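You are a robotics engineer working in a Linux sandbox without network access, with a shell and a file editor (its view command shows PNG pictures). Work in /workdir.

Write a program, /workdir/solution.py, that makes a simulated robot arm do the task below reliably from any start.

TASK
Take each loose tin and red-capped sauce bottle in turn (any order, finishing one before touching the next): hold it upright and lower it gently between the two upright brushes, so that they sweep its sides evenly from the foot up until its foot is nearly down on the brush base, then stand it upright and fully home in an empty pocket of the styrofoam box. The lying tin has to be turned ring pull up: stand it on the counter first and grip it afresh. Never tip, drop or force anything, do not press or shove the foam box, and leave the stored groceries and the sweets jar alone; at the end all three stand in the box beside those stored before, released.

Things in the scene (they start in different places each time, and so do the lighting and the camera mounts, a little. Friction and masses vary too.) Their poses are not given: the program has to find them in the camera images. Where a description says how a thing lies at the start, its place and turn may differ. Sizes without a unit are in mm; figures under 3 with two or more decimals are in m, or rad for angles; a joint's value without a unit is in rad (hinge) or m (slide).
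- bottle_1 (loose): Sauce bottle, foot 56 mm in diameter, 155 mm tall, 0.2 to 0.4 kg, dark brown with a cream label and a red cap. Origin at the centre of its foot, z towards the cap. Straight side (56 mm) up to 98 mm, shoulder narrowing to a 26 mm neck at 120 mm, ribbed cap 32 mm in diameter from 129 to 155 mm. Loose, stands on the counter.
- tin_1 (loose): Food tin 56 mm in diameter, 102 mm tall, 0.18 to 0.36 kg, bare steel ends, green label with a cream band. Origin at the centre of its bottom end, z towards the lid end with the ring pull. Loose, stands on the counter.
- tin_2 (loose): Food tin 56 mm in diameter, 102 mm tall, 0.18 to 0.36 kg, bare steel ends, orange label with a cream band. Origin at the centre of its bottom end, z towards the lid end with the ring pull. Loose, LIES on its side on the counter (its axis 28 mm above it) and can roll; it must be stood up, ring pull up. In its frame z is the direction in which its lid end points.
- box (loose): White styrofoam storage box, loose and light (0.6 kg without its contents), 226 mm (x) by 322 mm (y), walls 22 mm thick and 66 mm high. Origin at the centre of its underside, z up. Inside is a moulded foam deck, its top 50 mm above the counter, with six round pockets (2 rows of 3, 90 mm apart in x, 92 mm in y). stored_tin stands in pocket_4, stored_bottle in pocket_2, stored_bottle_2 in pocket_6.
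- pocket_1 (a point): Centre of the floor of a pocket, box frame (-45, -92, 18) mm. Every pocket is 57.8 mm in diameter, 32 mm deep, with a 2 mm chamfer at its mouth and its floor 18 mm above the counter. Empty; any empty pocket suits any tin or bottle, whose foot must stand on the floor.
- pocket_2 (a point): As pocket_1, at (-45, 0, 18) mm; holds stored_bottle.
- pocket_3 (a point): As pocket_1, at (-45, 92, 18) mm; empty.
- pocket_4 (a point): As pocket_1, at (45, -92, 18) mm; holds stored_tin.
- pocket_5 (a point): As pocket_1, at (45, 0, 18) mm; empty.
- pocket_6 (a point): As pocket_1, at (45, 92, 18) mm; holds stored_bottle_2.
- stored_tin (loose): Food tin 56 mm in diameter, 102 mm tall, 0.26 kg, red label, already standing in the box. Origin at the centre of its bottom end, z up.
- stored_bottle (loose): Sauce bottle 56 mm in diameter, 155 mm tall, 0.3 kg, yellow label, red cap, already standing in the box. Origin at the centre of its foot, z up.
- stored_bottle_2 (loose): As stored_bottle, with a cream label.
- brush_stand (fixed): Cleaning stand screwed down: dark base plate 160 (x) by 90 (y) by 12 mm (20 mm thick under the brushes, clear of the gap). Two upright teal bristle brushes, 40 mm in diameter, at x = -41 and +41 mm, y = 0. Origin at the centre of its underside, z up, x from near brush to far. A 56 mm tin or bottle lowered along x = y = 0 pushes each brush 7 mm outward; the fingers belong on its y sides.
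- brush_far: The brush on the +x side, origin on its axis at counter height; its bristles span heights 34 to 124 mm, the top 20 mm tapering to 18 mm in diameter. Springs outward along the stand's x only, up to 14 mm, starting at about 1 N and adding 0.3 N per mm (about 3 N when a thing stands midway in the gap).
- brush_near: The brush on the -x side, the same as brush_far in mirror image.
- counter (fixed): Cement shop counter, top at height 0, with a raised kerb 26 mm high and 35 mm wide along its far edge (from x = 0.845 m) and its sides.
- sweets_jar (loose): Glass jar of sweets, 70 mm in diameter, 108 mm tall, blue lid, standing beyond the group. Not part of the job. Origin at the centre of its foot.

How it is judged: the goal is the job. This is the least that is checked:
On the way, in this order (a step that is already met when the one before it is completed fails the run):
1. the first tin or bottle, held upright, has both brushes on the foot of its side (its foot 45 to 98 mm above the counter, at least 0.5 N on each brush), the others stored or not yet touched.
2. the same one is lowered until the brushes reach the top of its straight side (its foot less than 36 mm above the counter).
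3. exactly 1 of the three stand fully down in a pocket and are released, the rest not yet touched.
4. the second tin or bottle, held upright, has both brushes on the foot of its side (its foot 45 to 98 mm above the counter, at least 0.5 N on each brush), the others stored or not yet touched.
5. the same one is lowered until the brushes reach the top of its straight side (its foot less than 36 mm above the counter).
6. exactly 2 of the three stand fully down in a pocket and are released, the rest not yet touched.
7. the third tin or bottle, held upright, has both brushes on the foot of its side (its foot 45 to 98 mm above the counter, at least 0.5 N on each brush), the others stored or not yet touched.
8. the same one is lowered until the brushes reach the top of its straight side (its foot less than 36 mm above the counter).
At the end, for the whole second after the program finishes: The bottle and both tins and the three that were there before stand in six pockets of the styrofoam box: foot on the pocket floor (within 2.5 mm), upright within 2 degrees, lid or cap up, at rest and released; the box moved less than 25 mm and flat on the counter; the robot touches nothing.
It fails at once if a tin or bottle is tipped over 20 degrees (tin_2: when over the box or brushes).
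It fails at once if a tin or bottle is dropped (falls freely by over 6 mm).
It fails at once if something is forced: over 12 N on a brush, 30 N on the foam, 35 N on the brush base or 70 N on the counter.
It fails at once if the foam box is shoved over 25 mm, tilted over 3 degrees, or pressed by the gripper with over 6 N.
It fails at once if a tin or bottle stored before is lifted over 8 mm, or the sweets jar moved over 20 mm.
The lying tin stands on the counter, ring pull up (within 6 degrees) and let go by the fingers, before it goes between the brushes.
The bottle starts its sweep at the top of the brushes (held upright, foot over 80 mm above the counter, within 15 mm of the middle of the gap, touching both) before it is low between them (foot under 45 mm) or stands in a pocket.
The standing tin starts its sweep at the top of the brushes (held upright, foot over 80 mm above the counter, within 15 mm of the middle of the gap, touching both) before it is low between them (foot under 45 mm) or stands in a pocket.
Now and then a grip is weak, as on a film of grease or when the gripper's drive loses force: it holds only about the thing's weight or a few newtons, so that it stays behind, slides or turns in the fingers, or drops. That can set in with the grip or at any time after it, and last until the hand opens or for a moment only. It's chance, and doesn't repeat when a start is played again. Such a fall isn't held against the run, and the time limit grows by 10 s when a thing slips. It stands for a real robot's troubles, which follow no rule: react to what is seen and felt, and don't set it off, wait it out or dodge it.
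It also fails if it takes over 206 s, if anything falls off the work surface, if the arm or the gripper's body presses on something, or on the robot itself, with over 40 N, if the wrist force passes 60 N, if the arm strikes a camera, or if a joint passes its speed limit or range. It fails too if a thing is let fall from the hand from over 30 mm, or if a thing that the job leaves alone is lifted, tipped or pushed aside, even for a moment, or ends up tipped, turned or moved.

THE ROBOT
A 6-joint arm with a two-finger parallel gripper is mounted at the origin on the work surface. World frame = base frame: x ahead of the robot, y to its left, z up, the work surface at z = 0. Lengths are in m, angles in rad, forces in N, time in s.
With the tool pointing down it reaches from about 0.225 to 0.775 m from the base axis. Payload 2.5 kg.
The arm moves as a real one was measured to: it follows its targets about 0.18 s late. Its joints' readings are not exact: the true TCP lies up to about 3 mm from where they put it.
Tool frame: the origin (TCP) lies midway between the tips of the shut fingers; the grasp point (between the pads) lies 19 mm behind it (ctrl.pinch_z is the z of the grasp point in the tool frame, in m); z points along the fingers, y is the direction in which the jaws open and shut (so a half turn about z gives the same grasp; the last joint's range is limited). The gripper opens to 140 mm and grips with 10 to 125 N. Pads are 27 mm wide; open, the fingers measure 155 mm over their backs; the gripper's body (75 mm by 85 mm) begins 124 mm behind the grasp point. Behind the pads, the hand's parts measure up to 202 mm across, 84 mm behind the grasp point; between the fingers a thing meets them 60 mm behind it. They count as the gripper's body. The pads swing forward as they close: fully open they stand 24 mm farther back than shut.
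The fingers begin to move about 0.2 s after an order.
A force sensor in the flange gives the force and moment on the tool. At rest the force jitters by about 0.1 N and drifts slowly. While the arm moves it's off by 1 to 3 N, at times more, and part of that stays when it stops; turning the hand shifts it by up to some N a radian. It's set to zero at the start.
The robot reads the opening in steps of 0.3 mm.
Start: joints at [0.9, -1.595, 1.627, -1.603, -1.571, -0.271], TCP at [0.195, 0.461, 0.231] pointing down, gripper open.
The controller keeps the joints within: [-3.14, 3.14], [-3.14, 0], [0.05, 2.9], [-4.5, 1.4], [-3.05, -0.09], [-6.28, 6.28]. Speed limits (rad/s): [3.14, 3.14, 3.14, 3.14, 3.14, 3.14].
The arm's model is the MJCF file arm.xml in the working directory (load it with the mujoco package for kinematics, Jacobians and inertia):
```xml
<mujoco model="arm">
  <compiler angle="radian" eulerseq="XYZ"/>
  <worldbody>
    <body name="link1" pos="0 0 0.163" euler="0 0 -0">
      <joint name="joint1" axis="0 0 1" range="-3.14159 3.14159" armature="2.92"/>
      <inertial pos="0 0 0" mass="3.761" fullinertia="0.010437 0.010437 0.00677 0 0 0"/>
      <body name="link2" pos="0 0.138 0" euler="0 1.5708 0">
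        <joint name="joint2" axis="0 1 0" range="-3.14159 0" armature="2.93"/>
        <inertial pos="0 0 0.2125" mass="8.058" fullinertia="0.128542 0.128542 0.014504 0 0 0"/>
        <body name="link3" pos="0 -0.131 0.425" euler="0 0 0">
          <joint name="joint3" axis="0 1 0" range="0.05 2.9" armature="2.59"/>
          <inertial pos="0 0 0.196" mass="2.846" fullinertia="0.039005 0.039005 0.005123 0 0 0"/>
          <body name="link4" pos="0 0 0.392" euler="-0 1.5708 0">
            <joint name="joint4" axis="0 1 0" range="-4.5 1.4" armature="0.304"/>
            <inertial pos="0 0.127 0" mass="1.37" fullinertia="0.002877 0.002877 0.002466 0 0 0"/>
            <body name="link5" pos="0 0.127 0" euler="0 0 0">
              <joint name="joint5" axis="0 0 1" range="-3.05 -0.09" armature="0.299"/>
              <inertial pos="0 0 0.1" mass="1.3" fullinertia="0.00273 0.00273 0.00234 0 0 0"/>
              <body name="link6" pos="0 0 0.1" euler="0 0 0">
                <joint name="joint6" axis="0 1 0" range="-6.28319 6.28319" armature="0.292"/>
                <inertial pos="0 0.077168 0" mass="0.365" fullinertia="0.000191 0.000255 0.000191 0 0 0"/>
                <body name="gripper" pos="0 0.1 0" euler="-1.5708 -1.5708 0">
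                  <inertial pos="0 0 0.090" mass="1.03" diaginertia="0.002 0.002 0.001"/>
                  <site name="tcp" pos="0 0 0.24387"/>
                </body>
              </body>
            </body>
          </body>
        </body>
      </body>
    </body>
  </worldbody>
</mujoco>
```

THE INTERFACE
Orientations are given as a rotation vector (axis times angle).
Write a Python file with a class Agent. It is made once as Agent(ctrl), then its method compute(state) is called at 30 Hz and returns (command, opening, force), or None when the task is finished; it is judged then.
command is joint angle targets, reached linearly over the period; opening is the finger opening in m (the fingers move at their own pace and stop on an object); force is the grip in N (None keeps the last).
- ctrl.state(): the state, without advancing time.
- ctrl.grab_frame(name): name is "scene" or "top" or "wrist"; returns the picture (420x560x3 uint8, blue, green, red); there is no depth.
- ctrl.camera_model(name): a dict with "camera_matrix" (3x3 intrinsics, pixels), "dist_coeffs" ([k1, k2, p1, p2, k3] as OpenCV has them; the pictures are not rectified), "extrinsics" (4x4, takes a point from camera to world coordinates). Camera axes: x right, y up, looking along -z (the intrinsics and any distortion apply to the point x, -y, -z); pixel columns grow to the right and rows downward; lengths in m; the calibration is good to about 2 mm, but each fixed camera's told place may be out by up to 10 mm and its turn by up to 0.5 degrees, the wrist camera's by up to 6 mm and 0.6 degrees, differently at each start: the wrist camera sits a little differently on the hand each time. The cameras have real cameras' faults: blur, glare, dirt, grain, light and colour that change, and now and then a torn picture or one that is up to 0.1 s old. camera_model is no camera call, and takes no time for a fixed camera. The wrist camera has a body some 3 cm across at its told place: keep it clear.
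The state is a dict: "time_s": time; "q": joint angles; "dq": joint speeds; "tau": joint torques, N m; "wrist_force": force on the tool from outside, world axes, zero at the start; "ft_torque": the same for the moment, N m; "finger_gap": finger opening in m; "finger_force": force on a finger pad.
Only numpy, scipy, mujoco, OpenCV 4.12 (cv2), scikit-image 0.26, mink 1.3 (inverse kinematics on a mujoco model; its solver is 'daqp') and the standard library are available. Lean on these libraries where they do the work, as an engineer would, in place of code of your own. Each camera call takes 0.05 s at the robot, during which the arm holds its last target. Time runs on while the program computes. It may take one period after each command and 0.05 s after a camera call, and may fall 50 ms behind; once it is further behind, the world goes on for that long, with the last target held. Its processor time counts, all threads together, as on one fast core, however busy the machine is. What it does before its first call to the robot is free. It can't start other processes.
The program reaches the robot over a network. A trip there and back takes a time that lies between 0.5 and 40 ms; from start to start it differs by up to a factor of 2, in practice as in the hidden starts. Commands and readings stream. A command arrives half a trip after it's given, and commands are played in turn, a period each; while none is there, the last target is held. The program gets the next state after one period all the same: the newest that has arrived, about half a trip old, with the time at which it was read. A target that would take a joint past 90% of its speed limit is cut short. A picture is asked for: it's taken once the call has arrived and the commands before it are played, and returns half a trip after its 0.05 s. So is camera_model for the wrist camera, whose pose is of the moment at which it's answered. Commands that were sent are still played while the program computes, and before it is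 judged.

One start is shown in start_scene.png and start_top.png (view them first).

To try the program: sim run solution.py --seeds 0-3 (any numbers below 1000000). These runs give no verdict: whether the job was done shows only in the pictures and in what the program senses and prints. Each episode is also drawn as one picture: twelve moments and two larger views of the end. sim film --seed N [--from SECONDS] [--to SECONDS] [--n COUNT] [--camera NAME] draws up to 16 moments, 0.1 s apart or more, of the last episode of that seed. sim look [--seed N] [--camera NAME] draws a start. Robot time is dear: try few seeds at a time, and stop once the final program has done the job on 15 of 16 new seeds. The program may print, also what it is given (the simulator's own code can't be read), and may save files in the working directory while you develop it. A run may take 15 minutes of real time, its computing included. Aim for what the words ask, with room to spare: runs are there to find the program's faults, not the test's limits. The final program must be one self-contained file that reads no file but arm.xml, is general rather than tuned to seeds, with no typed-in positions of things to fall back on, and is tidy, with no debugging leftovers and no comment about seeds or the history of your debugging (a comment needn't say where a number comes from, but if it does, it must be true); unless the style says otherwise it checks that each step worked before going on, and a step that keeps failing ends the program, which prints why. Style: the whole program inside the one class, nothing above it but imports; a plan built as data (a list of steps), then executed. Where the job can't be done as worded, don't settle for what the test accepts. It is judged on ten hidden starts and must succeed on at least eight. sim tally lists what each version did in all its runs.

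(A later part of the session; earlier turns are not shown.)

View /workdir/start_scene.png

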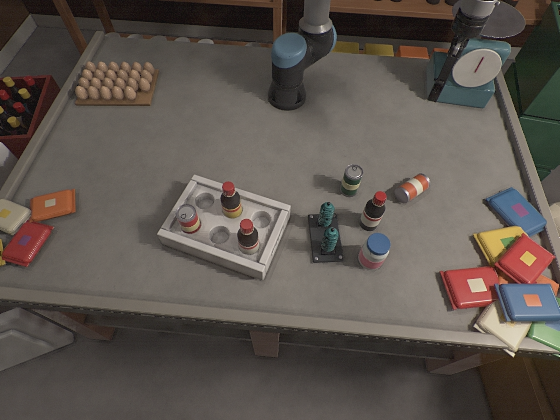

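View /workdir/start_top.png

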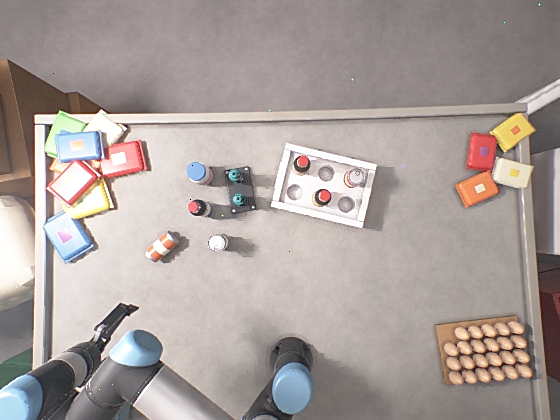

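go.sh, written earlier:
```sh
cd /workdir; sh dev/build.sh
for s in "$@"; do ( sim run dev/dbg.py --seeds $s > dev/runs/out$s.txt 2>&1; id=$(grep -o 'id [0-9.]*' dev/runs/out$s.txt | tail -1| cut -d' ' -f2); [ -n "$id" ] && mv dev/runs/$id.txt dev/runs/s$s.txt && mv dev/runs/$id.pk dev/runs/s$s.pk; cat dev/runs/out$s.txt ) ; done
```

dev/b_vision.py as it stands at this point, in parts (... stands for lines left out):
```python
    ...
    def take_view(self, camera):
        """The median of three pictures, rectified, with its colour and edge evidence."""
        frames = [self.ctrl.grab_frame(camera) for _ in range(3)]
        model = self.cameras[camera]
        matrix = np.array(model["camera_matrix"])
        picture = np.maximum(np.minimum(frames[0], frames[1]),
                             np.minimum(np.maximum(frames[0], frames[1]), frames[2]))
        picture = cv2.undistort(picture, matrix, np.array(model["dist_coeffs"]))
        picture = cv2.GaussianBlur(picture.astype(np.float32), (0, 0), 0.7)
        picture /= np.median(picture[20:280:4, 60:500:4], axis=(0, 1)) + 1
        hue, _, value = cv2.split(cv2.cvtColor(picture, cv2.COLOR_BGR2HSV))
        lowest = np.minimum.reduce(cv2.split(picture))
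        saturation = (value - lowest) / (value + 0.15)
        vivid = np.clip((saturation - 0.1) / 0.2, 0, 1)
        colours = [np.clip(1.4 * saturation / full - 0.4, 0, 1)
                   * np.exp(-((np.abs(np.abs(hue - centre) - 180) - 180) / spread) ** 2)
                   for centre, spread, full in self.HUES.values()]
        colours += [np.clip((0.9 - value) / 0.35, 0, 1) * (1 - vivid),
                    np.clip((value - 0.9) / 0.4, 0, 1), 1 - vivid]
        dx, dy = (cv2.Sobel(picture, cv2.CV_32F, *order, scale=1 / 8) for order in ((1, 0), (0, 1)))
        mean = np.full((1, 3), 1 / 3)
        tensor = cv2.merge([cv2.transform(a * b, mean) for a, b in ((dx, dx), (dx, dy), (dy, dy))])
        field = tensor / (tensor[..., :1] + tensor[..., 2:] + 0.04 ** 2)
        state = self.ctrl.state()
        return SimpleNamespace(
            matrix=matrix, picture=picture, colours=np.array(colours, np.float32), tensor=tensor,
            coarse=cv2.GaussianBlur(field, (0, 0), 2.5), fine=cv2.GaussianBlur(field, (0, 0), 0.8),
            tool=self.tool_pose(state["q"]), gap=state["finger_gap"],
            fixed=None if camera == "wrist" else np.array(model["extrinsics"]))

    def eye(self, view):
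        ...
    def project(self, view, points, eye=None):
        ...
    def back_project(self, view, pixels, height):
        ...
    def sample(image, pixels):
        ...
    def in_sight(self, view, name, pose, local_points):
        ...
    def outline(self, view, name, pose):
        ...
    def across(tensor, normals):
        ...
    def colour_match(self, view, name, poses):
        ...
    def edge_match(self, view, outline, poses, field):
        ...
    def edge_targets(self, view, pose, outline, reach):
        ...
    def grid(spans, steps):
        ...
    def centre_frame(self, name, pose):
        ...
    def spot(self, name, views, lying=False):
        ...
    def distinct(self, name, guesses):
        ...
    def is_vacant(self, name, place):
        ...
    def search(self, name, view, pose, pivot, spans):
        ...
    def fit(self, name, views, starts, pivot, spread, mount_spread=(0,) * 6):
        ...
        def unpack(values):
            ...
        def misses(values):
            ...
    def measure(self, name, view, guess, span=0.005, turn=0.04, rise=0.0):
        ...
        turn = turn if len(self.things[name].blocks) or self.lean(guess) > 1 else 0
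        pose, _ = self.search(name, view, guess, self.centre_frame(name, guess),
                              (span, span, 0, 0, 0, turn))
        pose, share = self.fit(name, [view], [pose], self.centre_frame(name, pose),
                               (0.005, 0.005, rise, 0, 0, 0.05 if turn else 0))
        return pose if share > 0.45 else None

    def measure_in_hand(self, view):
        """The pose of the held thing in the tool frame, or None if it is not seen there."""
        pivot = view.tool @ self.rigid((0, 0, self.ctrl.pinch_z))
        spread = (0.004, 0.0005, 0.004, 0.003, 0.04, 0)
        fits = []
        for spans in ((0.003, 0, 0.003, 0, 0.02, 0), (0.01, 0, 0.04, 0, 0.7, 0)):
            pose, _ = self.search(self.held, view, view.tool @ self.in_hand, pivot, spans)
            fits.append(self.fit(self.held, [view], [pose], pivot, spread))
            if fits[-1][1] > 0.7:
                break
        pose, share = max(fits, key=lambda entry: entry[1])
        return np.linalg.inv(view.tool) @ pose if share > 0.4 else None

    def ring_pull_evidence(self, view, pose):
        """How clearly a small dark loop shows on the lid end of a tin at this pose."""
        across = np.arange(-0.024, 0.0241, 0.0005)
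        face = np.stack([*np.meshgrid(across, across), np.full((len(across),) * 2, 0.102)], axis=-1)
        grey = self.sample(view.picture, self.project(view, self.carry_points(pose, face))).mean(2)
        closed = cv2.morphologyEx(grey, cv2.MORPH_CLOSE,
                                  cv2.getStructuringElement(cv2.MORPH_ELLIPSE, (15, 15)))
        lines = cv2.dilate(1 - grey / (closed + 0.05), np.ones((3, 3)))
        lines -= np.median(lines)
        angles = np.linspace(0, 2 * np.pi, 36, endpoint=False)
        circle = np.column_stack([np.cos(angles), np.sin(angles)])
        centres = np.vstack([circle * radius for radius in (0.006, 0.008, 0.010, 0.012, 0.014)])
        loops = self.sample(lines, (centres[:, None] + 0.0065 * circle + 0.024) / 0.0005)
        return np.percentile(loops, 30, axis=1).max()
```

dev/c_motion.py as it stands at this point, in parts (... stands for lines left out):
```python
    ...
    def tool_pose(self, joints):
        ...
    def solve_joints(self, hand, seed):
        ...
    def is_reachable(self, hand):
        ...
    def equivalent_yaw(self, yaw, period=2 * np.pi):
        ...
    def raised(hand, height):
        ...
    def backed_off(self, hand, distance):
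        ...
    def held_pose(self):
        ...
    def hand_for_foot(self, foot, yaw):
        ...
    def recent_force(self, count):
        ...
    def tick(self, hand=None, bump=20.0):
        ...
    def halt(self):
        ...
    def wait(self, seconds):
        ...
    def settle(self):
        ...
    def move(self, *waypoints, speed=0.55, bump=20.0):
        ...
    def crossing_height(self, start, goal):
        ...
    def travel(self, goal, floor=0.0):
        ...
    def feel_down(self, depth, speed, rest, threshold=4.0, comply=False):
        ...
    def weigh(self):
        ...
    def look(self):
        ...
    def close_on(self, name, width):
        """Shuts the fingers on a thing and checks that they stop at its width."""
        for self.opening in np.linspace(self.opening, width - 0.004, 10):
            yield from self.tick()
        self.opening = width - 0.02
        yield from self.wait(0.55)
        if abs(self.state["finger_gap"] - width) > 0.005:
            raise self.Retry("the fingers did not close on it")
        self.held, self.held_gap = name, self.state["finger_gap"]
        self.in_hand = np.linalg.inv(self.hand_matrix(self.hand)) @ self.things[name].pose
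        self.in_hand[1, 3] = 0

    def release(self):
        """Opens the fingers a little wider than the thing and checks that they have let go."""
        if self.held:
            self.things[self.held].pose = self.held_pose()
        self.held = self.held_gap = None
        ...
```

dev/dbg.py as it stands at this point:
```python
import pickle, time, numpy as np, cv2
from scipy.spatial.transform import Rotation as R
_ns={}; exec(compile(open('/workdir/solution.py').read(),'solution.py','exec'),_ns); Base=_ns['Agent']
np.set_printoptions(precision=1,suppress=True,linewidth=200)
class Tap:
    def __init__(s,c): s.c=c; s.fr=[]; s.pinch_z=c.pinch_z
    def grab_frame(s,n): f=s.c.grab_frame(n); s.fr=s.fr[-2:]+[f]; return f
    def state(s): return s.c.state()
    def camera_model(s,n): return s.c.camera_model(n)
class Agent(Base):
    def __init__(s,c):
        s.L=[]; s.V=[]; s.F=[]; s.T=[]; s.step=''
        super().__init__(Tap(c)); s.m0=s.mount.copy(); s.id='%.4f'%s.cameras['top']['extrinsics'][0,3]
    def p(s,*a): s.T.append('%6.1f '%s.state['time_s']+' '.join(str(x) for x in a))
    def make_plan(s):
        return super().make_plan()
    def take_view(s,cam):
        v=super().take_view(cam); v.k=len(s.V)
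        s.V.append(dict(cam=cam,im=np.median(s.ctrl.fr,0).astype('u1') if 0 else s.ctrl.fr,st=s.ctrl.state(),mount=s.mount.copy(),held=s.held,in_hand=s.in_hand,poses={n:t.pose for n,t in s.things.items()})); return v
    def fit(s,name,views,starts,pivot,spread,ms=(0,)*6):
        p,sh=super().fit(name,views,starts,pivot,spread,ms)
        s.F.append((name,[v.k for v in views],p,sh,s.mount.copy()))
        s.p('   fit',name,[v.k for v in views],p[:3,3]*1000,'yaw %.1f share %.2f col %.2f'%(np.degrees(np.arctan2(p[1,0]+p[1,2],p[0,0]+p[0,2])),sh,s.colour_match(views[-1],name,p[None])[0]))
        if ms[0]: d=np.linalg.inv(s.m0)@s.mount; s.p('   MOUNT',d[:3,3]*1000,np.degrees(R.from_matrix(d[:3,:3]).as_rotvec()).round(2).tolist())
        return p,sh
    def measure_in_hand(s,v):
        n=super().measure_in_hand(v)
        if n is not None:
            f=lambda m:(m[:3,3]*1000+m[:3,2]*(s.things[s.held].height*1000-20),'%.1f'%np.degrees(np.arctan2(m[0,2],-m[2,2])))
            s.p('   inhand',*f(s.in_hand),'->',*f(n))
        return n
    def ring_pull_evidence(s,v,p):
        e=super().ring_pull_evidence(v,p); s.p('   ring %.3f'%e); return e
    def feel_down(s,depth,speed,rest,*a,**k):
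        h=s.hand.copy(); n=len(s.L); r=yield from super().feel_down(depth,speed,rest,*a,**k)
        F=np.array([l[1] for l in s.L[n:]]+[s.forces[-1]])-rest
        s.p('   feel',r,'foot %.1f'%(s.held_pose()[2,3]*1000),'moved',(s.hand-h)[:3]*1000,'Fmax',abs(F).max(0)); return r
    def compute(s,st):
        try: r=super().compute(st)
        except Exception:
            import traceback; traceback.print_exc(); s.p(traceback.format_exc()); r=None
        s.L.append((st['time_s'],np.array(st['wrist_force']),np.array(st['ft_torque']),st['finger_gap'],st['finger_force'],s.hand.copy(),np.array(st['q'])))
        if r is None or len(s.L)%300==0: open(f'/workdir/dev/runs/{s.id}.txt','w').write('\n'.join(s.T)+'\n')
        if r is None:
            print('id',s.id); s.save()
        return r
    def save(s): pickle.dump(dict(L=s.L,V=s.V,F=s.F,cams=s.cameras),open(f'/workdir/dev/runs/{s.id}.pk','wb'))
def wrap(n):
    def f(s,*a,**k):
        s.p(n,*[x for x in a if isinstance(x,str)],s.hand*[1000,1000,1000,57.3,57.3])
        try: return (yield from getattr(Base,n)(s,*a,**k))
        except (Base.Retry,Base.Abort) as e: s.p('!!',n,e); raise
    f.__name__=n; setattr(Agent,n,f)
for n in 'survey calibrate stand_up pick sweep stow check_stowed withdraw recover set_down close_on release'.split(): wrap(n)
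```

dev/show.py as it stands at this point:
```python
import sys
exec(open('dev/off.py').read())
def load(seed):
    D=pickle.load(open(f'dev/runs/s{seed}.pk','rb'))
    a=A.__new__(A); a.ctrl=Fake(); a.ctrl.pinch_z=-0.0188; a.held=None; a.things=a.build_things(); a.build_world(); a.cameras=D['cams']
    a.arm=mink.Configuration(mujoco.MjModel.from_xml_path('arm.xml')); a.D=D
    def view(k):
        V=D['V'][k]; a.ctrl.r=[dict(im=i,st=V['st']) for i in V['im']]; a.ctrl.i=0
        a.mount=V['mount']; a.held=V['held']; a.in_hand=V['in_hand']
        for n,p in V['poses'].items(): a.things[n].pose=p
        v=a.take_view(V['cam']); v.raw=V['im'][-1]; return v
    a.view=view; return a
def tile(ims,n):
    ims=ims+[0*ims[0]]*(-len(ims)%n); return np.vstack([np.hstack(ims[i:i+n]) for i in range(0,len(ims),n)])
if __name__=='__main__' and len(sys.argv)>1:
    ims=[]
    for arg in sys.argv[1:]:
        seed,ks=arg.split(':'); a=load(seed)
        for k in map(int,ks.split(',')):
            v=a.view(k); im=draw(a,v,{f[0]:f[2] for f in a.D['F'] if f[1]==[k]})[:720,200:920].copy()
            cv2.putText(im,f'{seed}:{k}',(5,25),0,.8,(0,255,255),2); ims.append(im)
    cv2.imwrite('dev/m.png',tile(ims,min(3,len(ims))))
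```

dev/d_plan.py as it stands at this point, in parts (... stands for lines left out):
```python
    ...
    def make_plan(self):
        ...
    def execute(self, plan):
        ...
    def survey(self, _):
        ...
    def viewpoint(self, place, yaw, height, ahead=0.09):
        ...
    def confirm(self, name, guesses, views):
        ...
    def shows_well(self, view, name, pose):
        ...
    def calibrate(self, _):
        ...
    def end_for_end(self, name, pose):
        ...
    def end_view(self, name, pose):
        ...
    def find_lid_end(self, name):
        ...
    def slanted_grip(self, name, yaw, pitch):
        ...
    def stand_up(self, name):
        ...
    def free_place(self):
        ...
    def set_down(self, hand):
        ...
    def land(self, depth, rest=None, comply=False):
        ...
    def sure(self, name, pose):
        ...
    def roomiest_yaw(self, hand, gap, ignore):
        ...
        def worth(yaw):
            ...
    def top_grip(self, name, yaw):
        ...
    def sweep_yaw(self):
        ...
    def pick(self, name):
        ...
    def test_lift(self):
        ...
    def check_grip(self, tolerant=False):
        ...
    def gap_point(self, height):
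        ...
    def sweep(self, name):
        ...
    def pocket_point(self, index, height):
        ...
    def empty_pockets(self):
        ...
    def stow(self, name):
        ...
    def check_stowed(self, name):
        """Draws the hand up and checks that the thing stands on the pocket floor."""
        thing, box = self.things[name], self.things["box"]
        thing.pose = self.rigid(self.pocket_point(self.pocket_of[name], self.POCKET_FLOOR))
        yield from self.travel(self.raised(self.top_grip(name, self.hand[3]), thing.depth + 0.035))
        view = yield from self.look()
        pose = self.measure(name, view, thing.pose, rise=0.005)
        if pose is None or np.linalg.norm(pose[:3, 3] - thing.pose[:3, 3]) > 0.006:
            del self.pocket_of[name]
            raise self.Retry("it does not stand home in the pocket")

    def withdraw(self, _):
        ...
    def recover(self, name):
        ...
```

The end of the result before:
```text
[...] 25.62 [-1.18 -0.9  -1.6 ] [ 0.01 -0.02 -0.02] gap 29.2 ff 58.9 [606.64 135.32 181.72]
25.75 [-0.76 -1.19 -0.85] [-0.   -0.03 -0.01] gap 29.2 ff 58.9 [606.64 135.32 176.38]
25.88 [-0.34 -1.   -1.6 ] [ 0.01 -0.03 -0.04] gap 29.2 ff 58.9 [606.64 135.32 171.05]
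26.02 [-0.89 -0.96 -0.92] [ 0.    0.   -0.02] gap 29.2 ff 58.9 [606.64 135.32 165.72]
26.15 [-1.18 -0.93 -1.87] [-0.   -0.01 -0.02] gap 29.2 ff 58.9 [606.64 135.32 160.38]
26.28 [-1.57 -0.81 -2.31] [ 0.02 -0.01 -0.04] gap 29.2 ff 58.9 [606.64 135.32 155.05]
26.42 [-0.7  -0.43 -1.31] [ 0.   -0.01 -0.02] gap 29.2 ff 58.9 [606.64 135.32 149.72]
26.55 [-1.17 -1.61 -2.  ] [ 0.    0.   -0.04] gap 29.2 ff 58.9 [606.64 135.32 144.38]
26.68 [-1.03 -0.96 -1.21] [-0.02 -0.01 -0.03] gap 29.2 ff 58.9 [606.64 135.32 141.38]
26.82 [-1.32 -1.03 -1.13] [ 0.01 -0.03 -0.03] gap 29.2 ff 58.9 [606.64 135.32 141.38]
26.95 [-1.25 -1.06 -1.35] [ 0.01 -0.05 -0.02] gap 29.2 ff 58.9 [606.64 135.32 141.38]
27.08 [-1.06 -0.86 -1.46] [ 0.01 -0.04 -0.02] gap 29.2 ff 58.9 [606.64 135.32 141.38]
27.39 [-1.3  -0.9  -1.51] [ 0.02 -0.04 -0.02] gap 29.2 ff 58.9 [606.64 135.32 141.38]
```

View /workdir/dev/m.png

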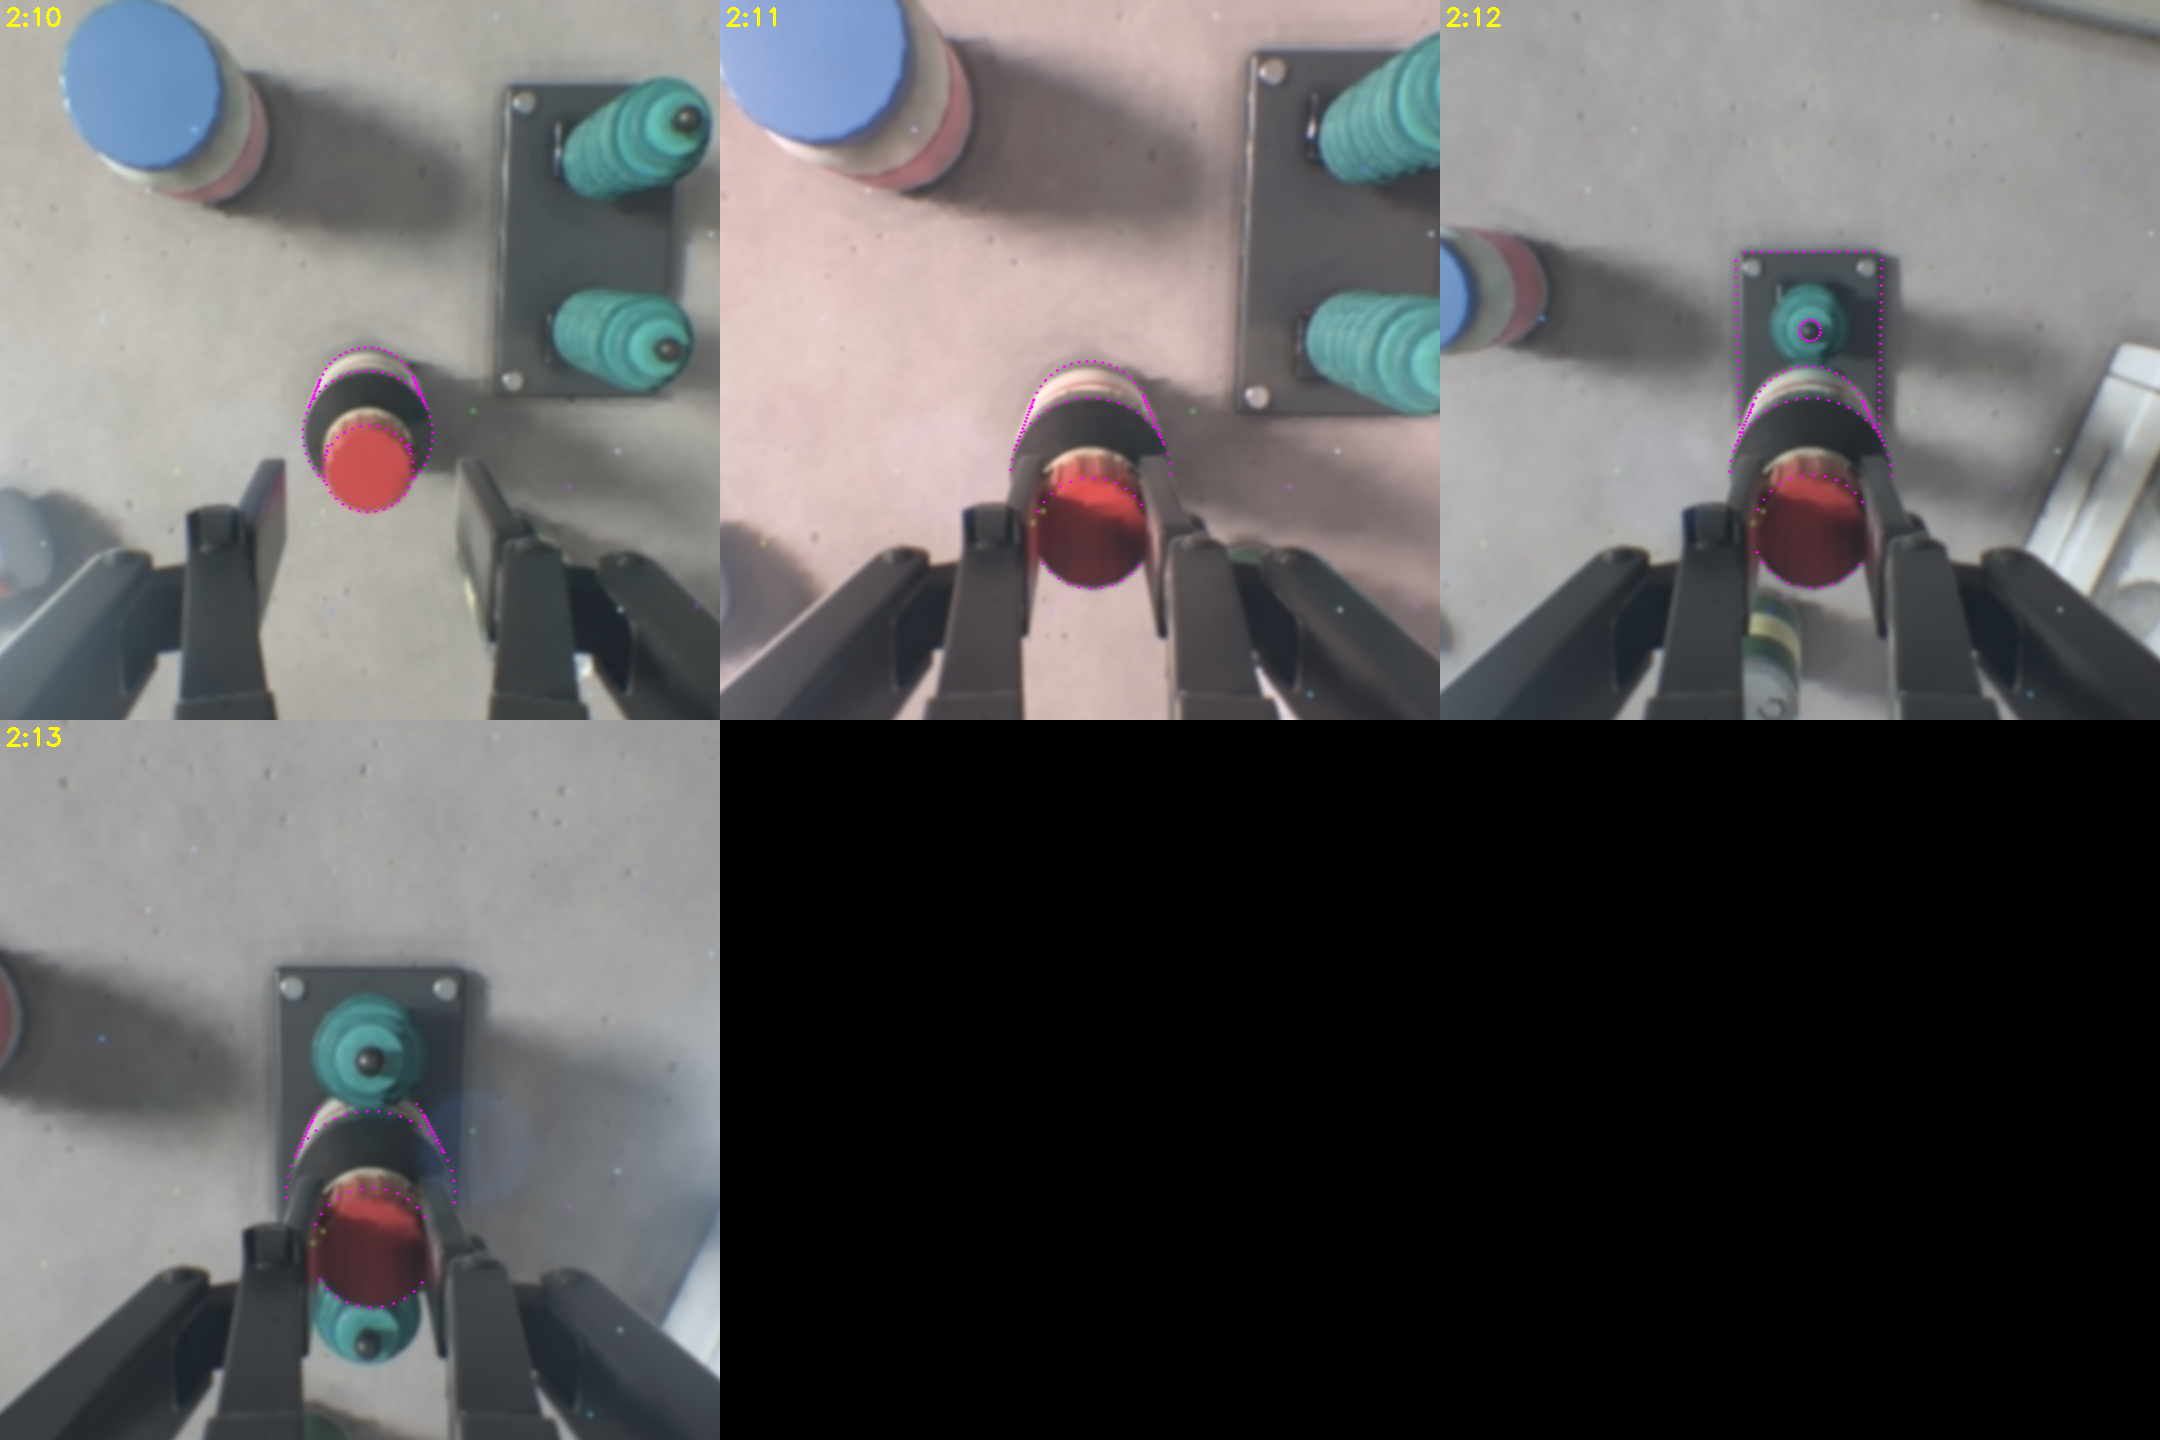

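```bash
cd /workdir; python - <<'E'
p='dev/b_vision.py'; s=open(p).read()
s=s.replace('''        picture /= np.median(picture[20:280:4, 60:500:4], axis=(0, 1)) + 1
''','''        middle = picture[20:280:4, 60:500:4].reshape(-1, 3) + 1
        brightness = middle.mean(axis=1, keepdims=True)
        picture /= np.median(middle / brightness, axis=0) * np.median(brightness)
''')
i=s.index('    def measure_in_hand'); j=s.index('    def ring_pull_evidence')
s=s[:i]+'''    def pinch_frame(self, view):
        """A frame at the grasp point with z up and y along the jaw axis."""
        return self.rigid((view.tool @ [0, 0, self.ctrl.pinch_z, 1])[:3],
                          (0, 0, np.arctan2(view.tool[0, 1], -view.tool[1, 1])))

    def measure_in_hand(self, view):
        """The pose of the held thing in the tool frame, or None if it is not seen there.

        One picture gives depth poorly, so the thing may only slide up or down and turn about
        the jaw axis.
        """
        pivot, expected = self.pinch_frame(view), view.tool @ self.in_hand
        spread = (0, 0.0005, 0.004, 0.003, 0.02, 0)
        pose, share = self.fit(self.held, [view], [expected], pivot, spread)
        moved, _ = self.search(self.held, view, expected, pivot, (0.005, 0, 0.04, 0, 0.7, 0))
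        moved, moved_share = self.fit(self.held, [view], [moved], pivot, spread)
        if moved_share > share + 0.12:
            pose, share = moved, moved_share
        return np.linalg.inv(view.tool) @ pose if share > 0.4 else None

'''+s[j:]
open(p,'w').write(s)
p='dev/c_motion.py'; s=open(p).read()
s=s.replace('''        yield from self.wait(0.55)
''','''        yield from self.wait(0.35)
''').replace('''        self.in_hand[1, 3] = 0
''','''        self.in_hand[1, 3] = 0
        view = yield from self.look()
        pose, share = self.fit(name, [view], [view.tool @ self.in_hand], self.pinch_frame(view),
                               (0.002, 0.0005, 0, 0, 0, 0))
        if share > 0.5:
            self.in_hand = np.linalg.inv(view.tool) @ pose
''')
open(p,'w').write(s)
E
sh dev/go.sh 2; tail -n +20 dev/runs/s2.txt
```

```text
seed 2: stopped at 107.20 s: the program stopped with an error, or used up its computing time (107.2 s, 2.38 s of it while the program computed)
  peaks (forces smoothed over 0.04 s; joint_speed as a share of its limit): {'wrist_N': 8.16, 'joint_speed': 0.75}
  printed:
    Traceback (most recent call last):
      File "/workdir/dev/dbg.py", line 45, in compute
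        print('id',s.id); s.save()
                          ~~~~~~^^
      File "/workdir/dev/dbg.py", line 47, in save
        def save(s): pickle.dump(dict(L=s.L,V=s.V,F=s.F,cams=s.cameras),open(f'/workdir/dev/runs/{s.id}.pk','wb'))
                     ~~~~~~~~~~~^^^^^^^^^^^^^^^^^^^^^^^^^^^^^^^^^^^^^^^^^^^^^^^^^^^^^^^^^^^^^^^^^^^^^^^^^^^^^^^^^^
    OSError: [Errno 27] File too large
    106.7 s, check_stowed tin_2: it does not stand home in the pocket
    Stopped at check_stowed tin_2: no recovery yet.
    id 0.4550
seed 2 drawn, picture: /workdir/pics/film_25_2.png
1 run
  15.2 stand_up bottle_1 [ 524.8 -246.4  200.    81.9    0. ]
  15.2 pick bottle_1 [ 524.8 -246.4  200.    81.9    0. ]
  17.9    fit bottle_1 [10] [502.6 228.5  -0. ] yaw 0.0 share 0.83 col 0.64
  19.4 close_on bottle_1 [502.6 228.5 121.4  12.7   0. ]
  20.1    fit bottle_1 [11] [502.4 228.3   0.3] yaw -0.0 share 0.85 col 0.68
  21.0    fit bottle_1 [12] [501.7 227.8  10.8] yaw 0.1 share 0.80 col 0.68
  21.0    fit bottle_1 [12] [501.7 227.8  10.8] yaw 0.1 share 0.80 col 0.68
  21.0    inhand [ -0.5   0.3 -13.6] 0.0 -> [ -0.5   0.4 -12.8] 0.1
  21.0 sweep bottle_1 [502.6 228.5 133.4  12.7   0. ]
  23.3    fit bottle_1 [13] [604.4 136.  138.8] yaw 0.1 share 0.74 col 0.63
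  23.3    fit bottle_1 [13] [605.  135.9 135.3] yaw -0.1 share 0.68 col 0.64
  23.3    inhand [ -0.5   0.3 -13.6] 0.0 -> [ -0.6   0.3 -12.8] 0.8
  23.3    fit stand [13] [606.6 135.3   0. ] yaw -167.0 share 0.74 col 0.58
  27.4    feel False foot 20.0 moved [   0.    0. -115.] Fmax [1.2 1.5 4.7]
  27.6    fit bottle_1 [14] [608.5 135.8  18.8] yaw 0.1 share 0.71 col 0.39
  27.6    fit bottle_1 [14] [538.7 119.6  42.9] yaw 3.6 share 0.72 col 0.30
  27.6    inhand [ -0.5   0.3 -13.6] 0.0 -> [ -0.4   0.4 -12.6] -0.9
  30.0    fit bottle_1 [15] [604.5 135.1 138.8] yaw 0.3 share 0.76 col 0.63
  30.0    fit bottle_1 [15] [605.1 135.  135.3] yaw 0.2 share 0.64 col 0.64
  30.0    inhand [ -0.5   0.3 -13.6] 0.0 -> [ -0.6   0.3 -12.8] 0.8
  30.0 stow bottle_1 [607.1 135.7 261.4  13.   -0. ]
  33.2    fit bottle_1 [16] [ 580.5 -202.5   69.1] yaw 0.3 share 0.83 col 0.70
  33.2    fit bottle_1 [16] [ 580.5 -202.5   65.5] yaw 0.2 share 0.88 col 0.70
  33.2    inhand [ -0.5   0.3 -13.6] 0.0 -> [ -0.6   0.3 -13.1] 0.3
  33.2    fit box [16] [ 536.8 -196.6    0. ] yaw -8.2 share 0.76 col 0.60
  36.3    feel False foot 43.0 moved [  0.   0. -12.] Fmax [0.7 0.6 0.6]
  37.5    feel False foot 23.0 moved [  0.   0. -20.] Fmax [0.8 1.  0.6]
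  38.6    feel True foot 18.5 moved [-0.   0.1 -4.5] Fmax [0.8 1.5 6.6]
  38.7 release [ 581.8 -202.5  139.9   13.     0. ]
  39.1 check_stowed bottle_1 [ 581.8 -202.5  139.9   13.     0. ]
  40.1    fit bottle_1 [17] [ 580.5 -203.    13.9] yaw 0.0 share 0.81 col 0.45
  40.1 stand_up tin_1 [ 581.3 -203.   207.4   13.     0. ]
  40.1 pick tin_1 [ 581.3 -203.   207.4   13.     0. ]
  42.4    fit tin_1 [18] [429.8 130.1  -0. ] yaw 0.0 share 0.76 col 0.27
  42.4    ring 0.297
  44.0 close_on tin_1 [429.8 130.1  57.3  13.    0. ]
  44.7    fit tin_1 [19] [430.7 130.    0.4] yaw -0.0 share 0.81 col 0.34
  45.6    fit tin_1 [20] [430.1 129.8  11.6] yaw 0.0 share 0.82 col 0.33
  45.6    fit tin_1 [20] [430.7 129.8   3.9] yaw -0.8 share 0.83 col 0.39
  45.6    inhand [  0.5   0.3 -24.7] -0.0 -> [  0.5   0.5 -24.6] 0.0
  45.6 sweep tin_1 [429.8 130.1  69.3  13.    0. ]
  47.9    fit tin_1 [21] [606.4 135.1 139.5] yaw 0.1 share 0.78 col 0.33
  47.9    fit tin_1 [21] [605.2 134.7 122.5] yaw -0.5 share 0.76 col 0.38
  47.9    inhand [  0.5   0.3 -24.7] -0.0 -> [  0.5   0.4 -24.5] 0.1
  47.9    fit stand [21] [606.4 135.2   0. ] yaw -166.8 share 0.88 col 0.56
  52.0    feel False foot 20.0 moved [   0.    0. -115.] Fmax [1.1 1.1 4.6]
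  52.1    fit tin_1 [22] [606.4 135.1  20.1] yaw 0.2 share 0.78 col 0.20
  52.1    fit tin_1 [22] [607.2 135.3  27.6] yaw 0.0 share 0.83 col 0.21
  52.1    inhand [  0.5   0.3 -24.7] -0.0 -> [  0.5   0.4 -25. ] -0.1
  54.5    fit tin_1 [23] [606.2 135.  139.5] yaw 0.3 share 0.79 col 0.32
  54.5    fit tin_1 [23] [605.  134.7 122.5] yaw -0.3 share 0.78 col 0.38
  54.5    inhand [  0.5   0.3 -24.7] -0.0 -> [  0.5   0.4 -24.5] 0.1
  54.5 stow tin_1 [605.8 135.4 197.3  13.2   0. ]
  56.9    fit tin_1 [24] [505.1 -99.2  69.5] yaw 10.2 share 0.84 col 0.27
  56.9    fit tin_1 [24] [505.7 -98.9  61.8] yaw 9.4 share 0.76 col 0.30
  56.9    inhand [  0.5   0.3 -24.7] -0.0 -> [  0.5   0.4 -24.4] 0.0
  56.9    fit box [24] [ 537.8 -196.1    0. ] yaw -8.0 share 0.75 col 0.34
  59.9    feel False foot 43.0 moved [  0.   0. -12.] Fmax [0.8 0.7 0.7]
  61.2    feel False foot 23.0 moved [  0.   0. -20.] Fmax [1.  0.6 0.8]
  62.3    feel True foot 18.6 moved [-0.   0.  -4.4] Fmax [1.2 1.1 5.5]
  62.4 release [505.3 -98.6  75.9  23.2   0. ]
  62.8 check_stowed tin_1 [505.3 -98.6  75.9  23.2   0. ]
  63.8    fit tin_1 [25] [505.1 -98.9  14.4] yaw 0.0 share 0.87 col 0.19
  63.8 stand_up tin_2 [506.  -98.7 152.3  23.2   0. ]
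  66.7    fit tin_2 [26] [337.9 479.8  28. ] yaw -57.0 share 0.86 col 0.88
  66.7    ring 0.002
  69.6    fit tin_2 [27] [394.9 394.9  28. ] yaw 123.5 share 0.83 col 0.60
  69.6    ring 0.116
  71.1    fit tin_2 [28] [393.2 395.2  28. ] yaw 123.2 share 0.86 col 0.89
  72.8 close_on tin_2 [367.8 433.8  14.5 -56.8 -40. ]
  73.5    fit tin_2 [29] [392.8 395.1  28.4] yaw 123.3 share 0.80 col 0.40
  74.3    fit tin_2 [30] [392.4 394.8  40.5] yaw 123.2 share 0.83 col 0.83
  74.3    fit tin_2 [30] [392.4 394.8  40.5] yaw 123.2 share 0.83 col 0.83
  74.3    inhand [-18.8   0.6 -33.4] -50.0 -> [-18.8   0.7 -33.4] -50.5
  74.3 set_down [367.8 433.8  26.5 -56.8 -40. ]
  78.0    fit tin_2 [31] [364.8 437.5  19.8] yaw -56.7 share 0.79 col 0.20
  78.0    fit tin_2 [31] [364.8 437.5  19.8] yaw -56.7 share 0.79 col 0.20
  78.0    inhand [-18.8   0.6 -33.4] -50.0 -> [-18.8   0.3 -33.3] -50.1
  80.3    feel True foot 1.1 moved [-0.   0.1 -4.9] Fmax [1.4 2.1 7.4]
  80.4 release [357.8 449.3  47.2 -56.8  50. ]
  81.5 pick tin_2 [391.4 398.   98.6 -56.8  50. ]
  84.3    fit tin_2 [32] [365.2 436.1   1.1] yaw -56.8 share 0.75 col 0.52
  84.3    ring 0.295
  85.9 close_on tin_2 [365.2 436.1  58.3  13.2   0. ]
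  86.6    fit tin_2 [33] [365.7 436.    1.5] yaw -56.8 share 0.77 col 0.62
  87.5    fit tin_2 [34] [365.1 435.4  11.7] yaw -56.5 share 0.81 col 0.61
  87.5    fit tin_2 [34] [365.1 435.2   8.6] yaw -57.6 share 0.87 col 0.66
  87.5    inhand [  0.2   0.4 -24.7] 0.0 -> [  0.2   0.4 -23.7] 0.2
  87.5 sweep tin_2 [365.2 436.1  70.3  13.2   0. ]
  90.2    fit tin_2 [35] [606.2 135.2 138.4] yaw -56.7 share 0.77 col 0.45
  90.2    fit tin_2 [35] [605.  134.7 121.9] yaw -58.7 share 0.69 col 0.52
  90.2    inhand [  0.2   0.4 -24.7] 0.0 -> [  0.2   0.3 -23.4] 0.0
  90.2    fit stand [35] [606.6 134.9   0. ] yaw -166.7 share 0.78 col 0.53
  94.2    feel False foot 20.0 moved [   0.    0. -115.] Fmax [1.7 1.5 4.7]
  94.4    fit tin_2 [36] [606.7 135.   18.9] yaw -56.8 share 0.79 col 0.28
  94.4    fit tin_2 [36] [609.1 136.   -1.6] yaw -61.9 share 0.64 col 0.35
  94.4    inhand [  0.2   0.4 -24.7] 0.0 -> [  0.1   0.4 -23.7] -0.2
  96.7    fit tin_2 [37] [606.3 134.9 138.4] yaw -56.6 share 0.76 col 0.45
  96.7    fit tin_2 [37] [605.2 134.5 121.9] yaw -58.5 share 0.69 col 0.52
  96.7    inhand [  0.2   0.4 -24.7] 0.0 -> [  0.2   0.3 -23.4] 0.0
  96.7 stow tin_2 [606.3 135.3 197.3  13.3  -0. ]
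 100.0    fit tin_2 [38] [ 480.3 -280.6   68.4] yaw -46.7 share 0.85 col 0.52
 100.0    fit tin_2 [38] [ 467.8 -286.6   63.1] yaw -40.8 share 0.73 col 0.60
 100.0    inhand [  0.2   0.4 -24.7] 0.0 -> [  0.2   0.3 -23.3] -0.1
 100.0    fit box [38] [ 536.3 -195.5    0. ] yaw -8.2 share 0.75 col 0.27
 103.0    feel False foot 43.0 moved [  0.   0. -12.] Fmax [0.7 0.5 0.5]
 104.3    feel False foot 23.0 moved [  0.   0. -20.] Fmax [1.1 0.8 0.6]
 105.2    feel True foot 19.5 moved [ 0.   0.  -3.5] Fmax [0.7 1.3 6.6]
 105.3 release [ 478.4 -279.9   76.8   23.3   -0. ]
 105.7 check_stowed tin_2 [ 478.4 -279.9   76.8   23.3   -0. ]
 106.7    fit tin_2 [39] [ 477.  -281.    12.3] yaw 0.0 share 0.78 col 0.32
 106.7 !! check_stowed it does not stand home in the pocket
 106.7 recover tin_2 [ 478.7 -280.2  152.3   23.3    0. ]
 107.2 !! recover no recovery yet
```

View /workdir/pics/film_25_2.png

```bash
cd /workdir; ls -la dev/runs; python - <<'E'
p='dev/dbg.py'; s=open(p).read()
s=s.replace("im=np.median(s.ctrl.fr,0).astype('u1') if 0 else s.ctrl.fr","im=s.med()")
s=s.replace("    def save(s): pickle.dump(dict(L=s.L,V=s.V,","""    def med(s):
        f=s.ctrl.fr; return [np.maximum(np.minimum(f[0],f[1]),np.minimum(np.maximum(f[0],f[1]),f[2]))]
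    def save(s):
        for v in s.V: v['im']=[cv2.imencode('.jpg',v['im'][0],[1,98,cv2.IMWRITE_JPEG_SAMPLING_FACTOR,cv2.IMWRITE_JPEG_SAMPLING_FACTOR_444])[1]]
        pickle.dump(dict(L=s.L,V=s.V,""")
open(p,'w').write(s)
p='dev/show.py'; s=open(p).read()
s=s.replace("dict(im=i,st","dict(im=cv2.imdecode(i,1),st").replace("v.raw=V['im'][-1]","v.raw=a.ctrl.r[0]['im']")
open(p,'w').write(s)
p='dev/d_plan.py'; s=open(p).read()
s=s.replace("np.linalg.norm(pose[:3, 3] - thing.pose[:3, 3]) > 0.006","np.any(np.abs(pose - thing.pose)[:3, 3] > (0.005, 0.005, 0.01))")
open(p,'w').write(s)
E
sh dev/go.sh 0; grep -v "fit " dev/runs/s0.txt
```

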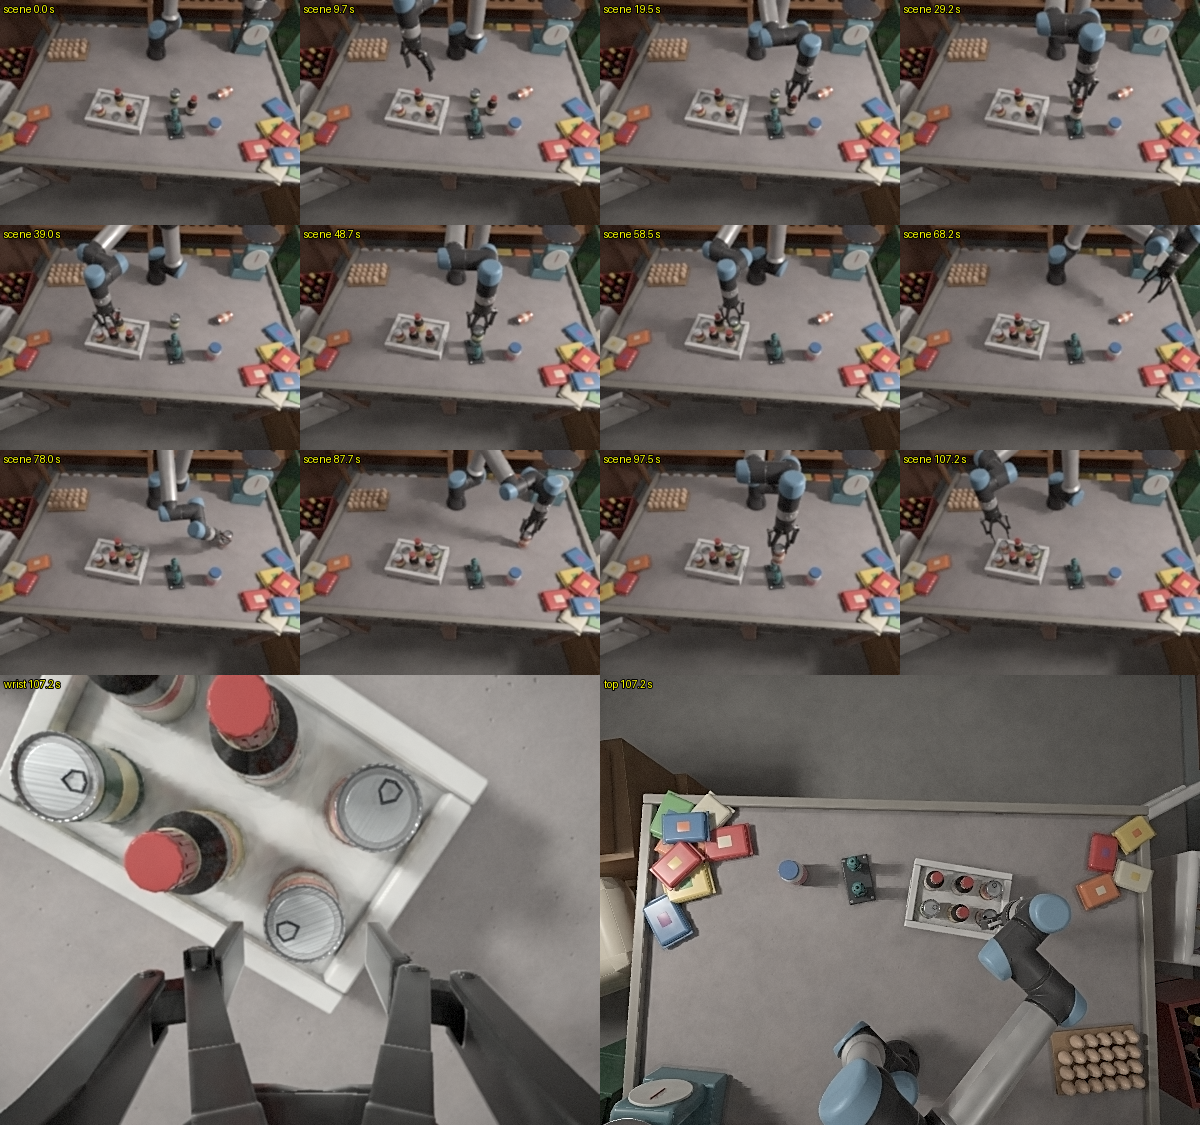

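```text
total 65560
drwxr-xr-x 2 agent agent     4096 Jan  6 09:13 .
drwxr-xr-x 4 agent agent     4096 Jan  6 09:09 ..
-rw-r--r-- 1 agent agent      947 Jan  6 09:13 out2.txt
-rw-r--r-- 1 agent agent 67108864 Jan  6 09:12 s2.pk
-rw-r--r-- 1 agent agent     8940 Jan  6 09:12 s2.txt
seed 0: ran (72.03 s, 1.14 s of it while the program computed)
  peaks (forces smoothed over 0.04 s; joint_speed as a share of its limit): {'wrist_N': 8.53, 'joint_speed': 0.66}
  printed:
    70.4 s, stow tin_1: it does not enter the pocket
    Stopped at stow tin_1: no recovery yet.
    id 0.4626
seed 0 drawn, picture: /workdir/pics/film_26_0.png
1 run
   0.0 survey box [194.6 460.6 231.2  67.1   0. ]
   4.0    ring 0.177
   6.2 calibrate box [ 478.7 -161.6  260.   -18.7    0. ]
  12.6    MOUNT [-3.3  2.8  2. ] [0.17, -0.47, -0.19]
  12.6 stand_up bottle_1 [ 540.8 -232.7  200.    76.7    0. ]
  12.6 pick bottle_1 [ 540.8 -232.7  200.    76.7    0. ]
  16.8 close_on bottle_1 [555.9 311.2 121.4  23.4   0. ]
  18.5    inhand [ -0.8   0.8 -13.6] -0.0 -> [ -0.9   0.9 -12.8] 0.8
  18.5 sweep bottle_1 [555.9 311.2 133.4  23.4   0. ]
  20.7    inhand [ -0.8   0.8 -13.6] -0.0 -> [ -0.8   0.9 -12.6] 0.3
  24.8    feel False foot 20.0 moved [   0.    0. -115.] Fmax [1.7 1.5 5.7]
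  24.9    inhand [ -0.8   0.8 -13.6] -0.0 -> [ -0.7   1.  -12.6] -0.8
  27.3    inhand [ -0.8   0.8 -13.6] -0.0 -> [ -0.8   0.9 -12.6] 0.5
  27.3 stow bottle_1 [467.  164.  261.4  23.6   0. ]
  30.5    inhand [ -0.8   0.8 -13.6] -0.0 -> [ -0.8   0.9 -12.8] 0.2
  33.5    feel False foot 43.0 moved [  0.   0. -12.] Fmax [1.  0.7 1. ]
  34.8    feel False foot 23.0 moved [  0.   0. -20.] Fmax [0.9 1.  1. ]
  35.9    feel True foot 18.3 moved [ 0.   0.2 -4.7] Fmax [1.2 1.5 7.6]
  36.1 release [ 600.3 -197.5  139.7   23.6   -0. ]
  36.5 check_stowed bottle_1 [ 600.3 -197.5  139.7   23.6   -0. ]
  37.4 stand_up tin_1 [ 599.9 -198.9  207.4   23.6    0. ]
  37.4 pick tin_1 [ 599.9 -198.9  207.4   23.6    0. ]
  40.2    ring 0.271
  41.9 close_on tin_1 [364.3 257.   57.3  23.6   0. ]
  43.5    inhand [  0.7   0.6 -24.7] 0.0 -> [  0.7   0.7 -24.3] -0.2
  43.5 sweep tin_1 [364.3 257.   69.3  23.6   0. ]
  45.6    inhand [  0.7   0.6 -24.7] 0.0 -> [  0.7   0.7 -24.3] -0.2
  49.6    feel False foot 20.0 moved [   0.    0. -115.] Fmax [1.1 1.3 4.9]
  49.7    inhand [  0.7   0.6 -24.7] 0.0 -> [  0.6   0.7 -24.8] -0.5
  52.1    inhand [  0.7   0.6 -24.7] 0.0 -> [  0.7   0.7 -24.3] -0.2
  52.1 stow tin_1 [465.6 163.1 197.3  23.5  -0. ]
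  54.5    inhand [  0.7   0.6 -24.7] 0.0 -> [ -3.1   0.8 -20.2] 11.6
  57.4    feel True foot 44.5 moved [ -0.    0.  -10.5] Fmax [2.3 1.1 6.3]
  59.9    feel True foot 44.2 moved [ -0.   -0.  -10.8] Fmax [1.2 0.6 6.9]
  62.5    feel True foot 44.1 moved [ -0.1  -0.  -10.9] Fmax [1.3 1.2 5.7]
  65.0    feel True foot 43.9 moved [ -0.   -0.1 -11.1] Fmax [1.2 0.8 5.8]
  67.6    feel True foot 43.9 moved [ -0.1  -0.  -11.1] Fmax [0.7 0.9 4.7]
  70.2    feel True foot 43.5 moved [  0.   -0.1 -11.5] Fmax [0.9 0.8 5.5]
  70.4 !! stow it does not enter the pocket
  70.4 recover tin_1 [535.8 -83.5 106.4  23.5 -11.6]
  70.7 !! recover no recovery yet
```

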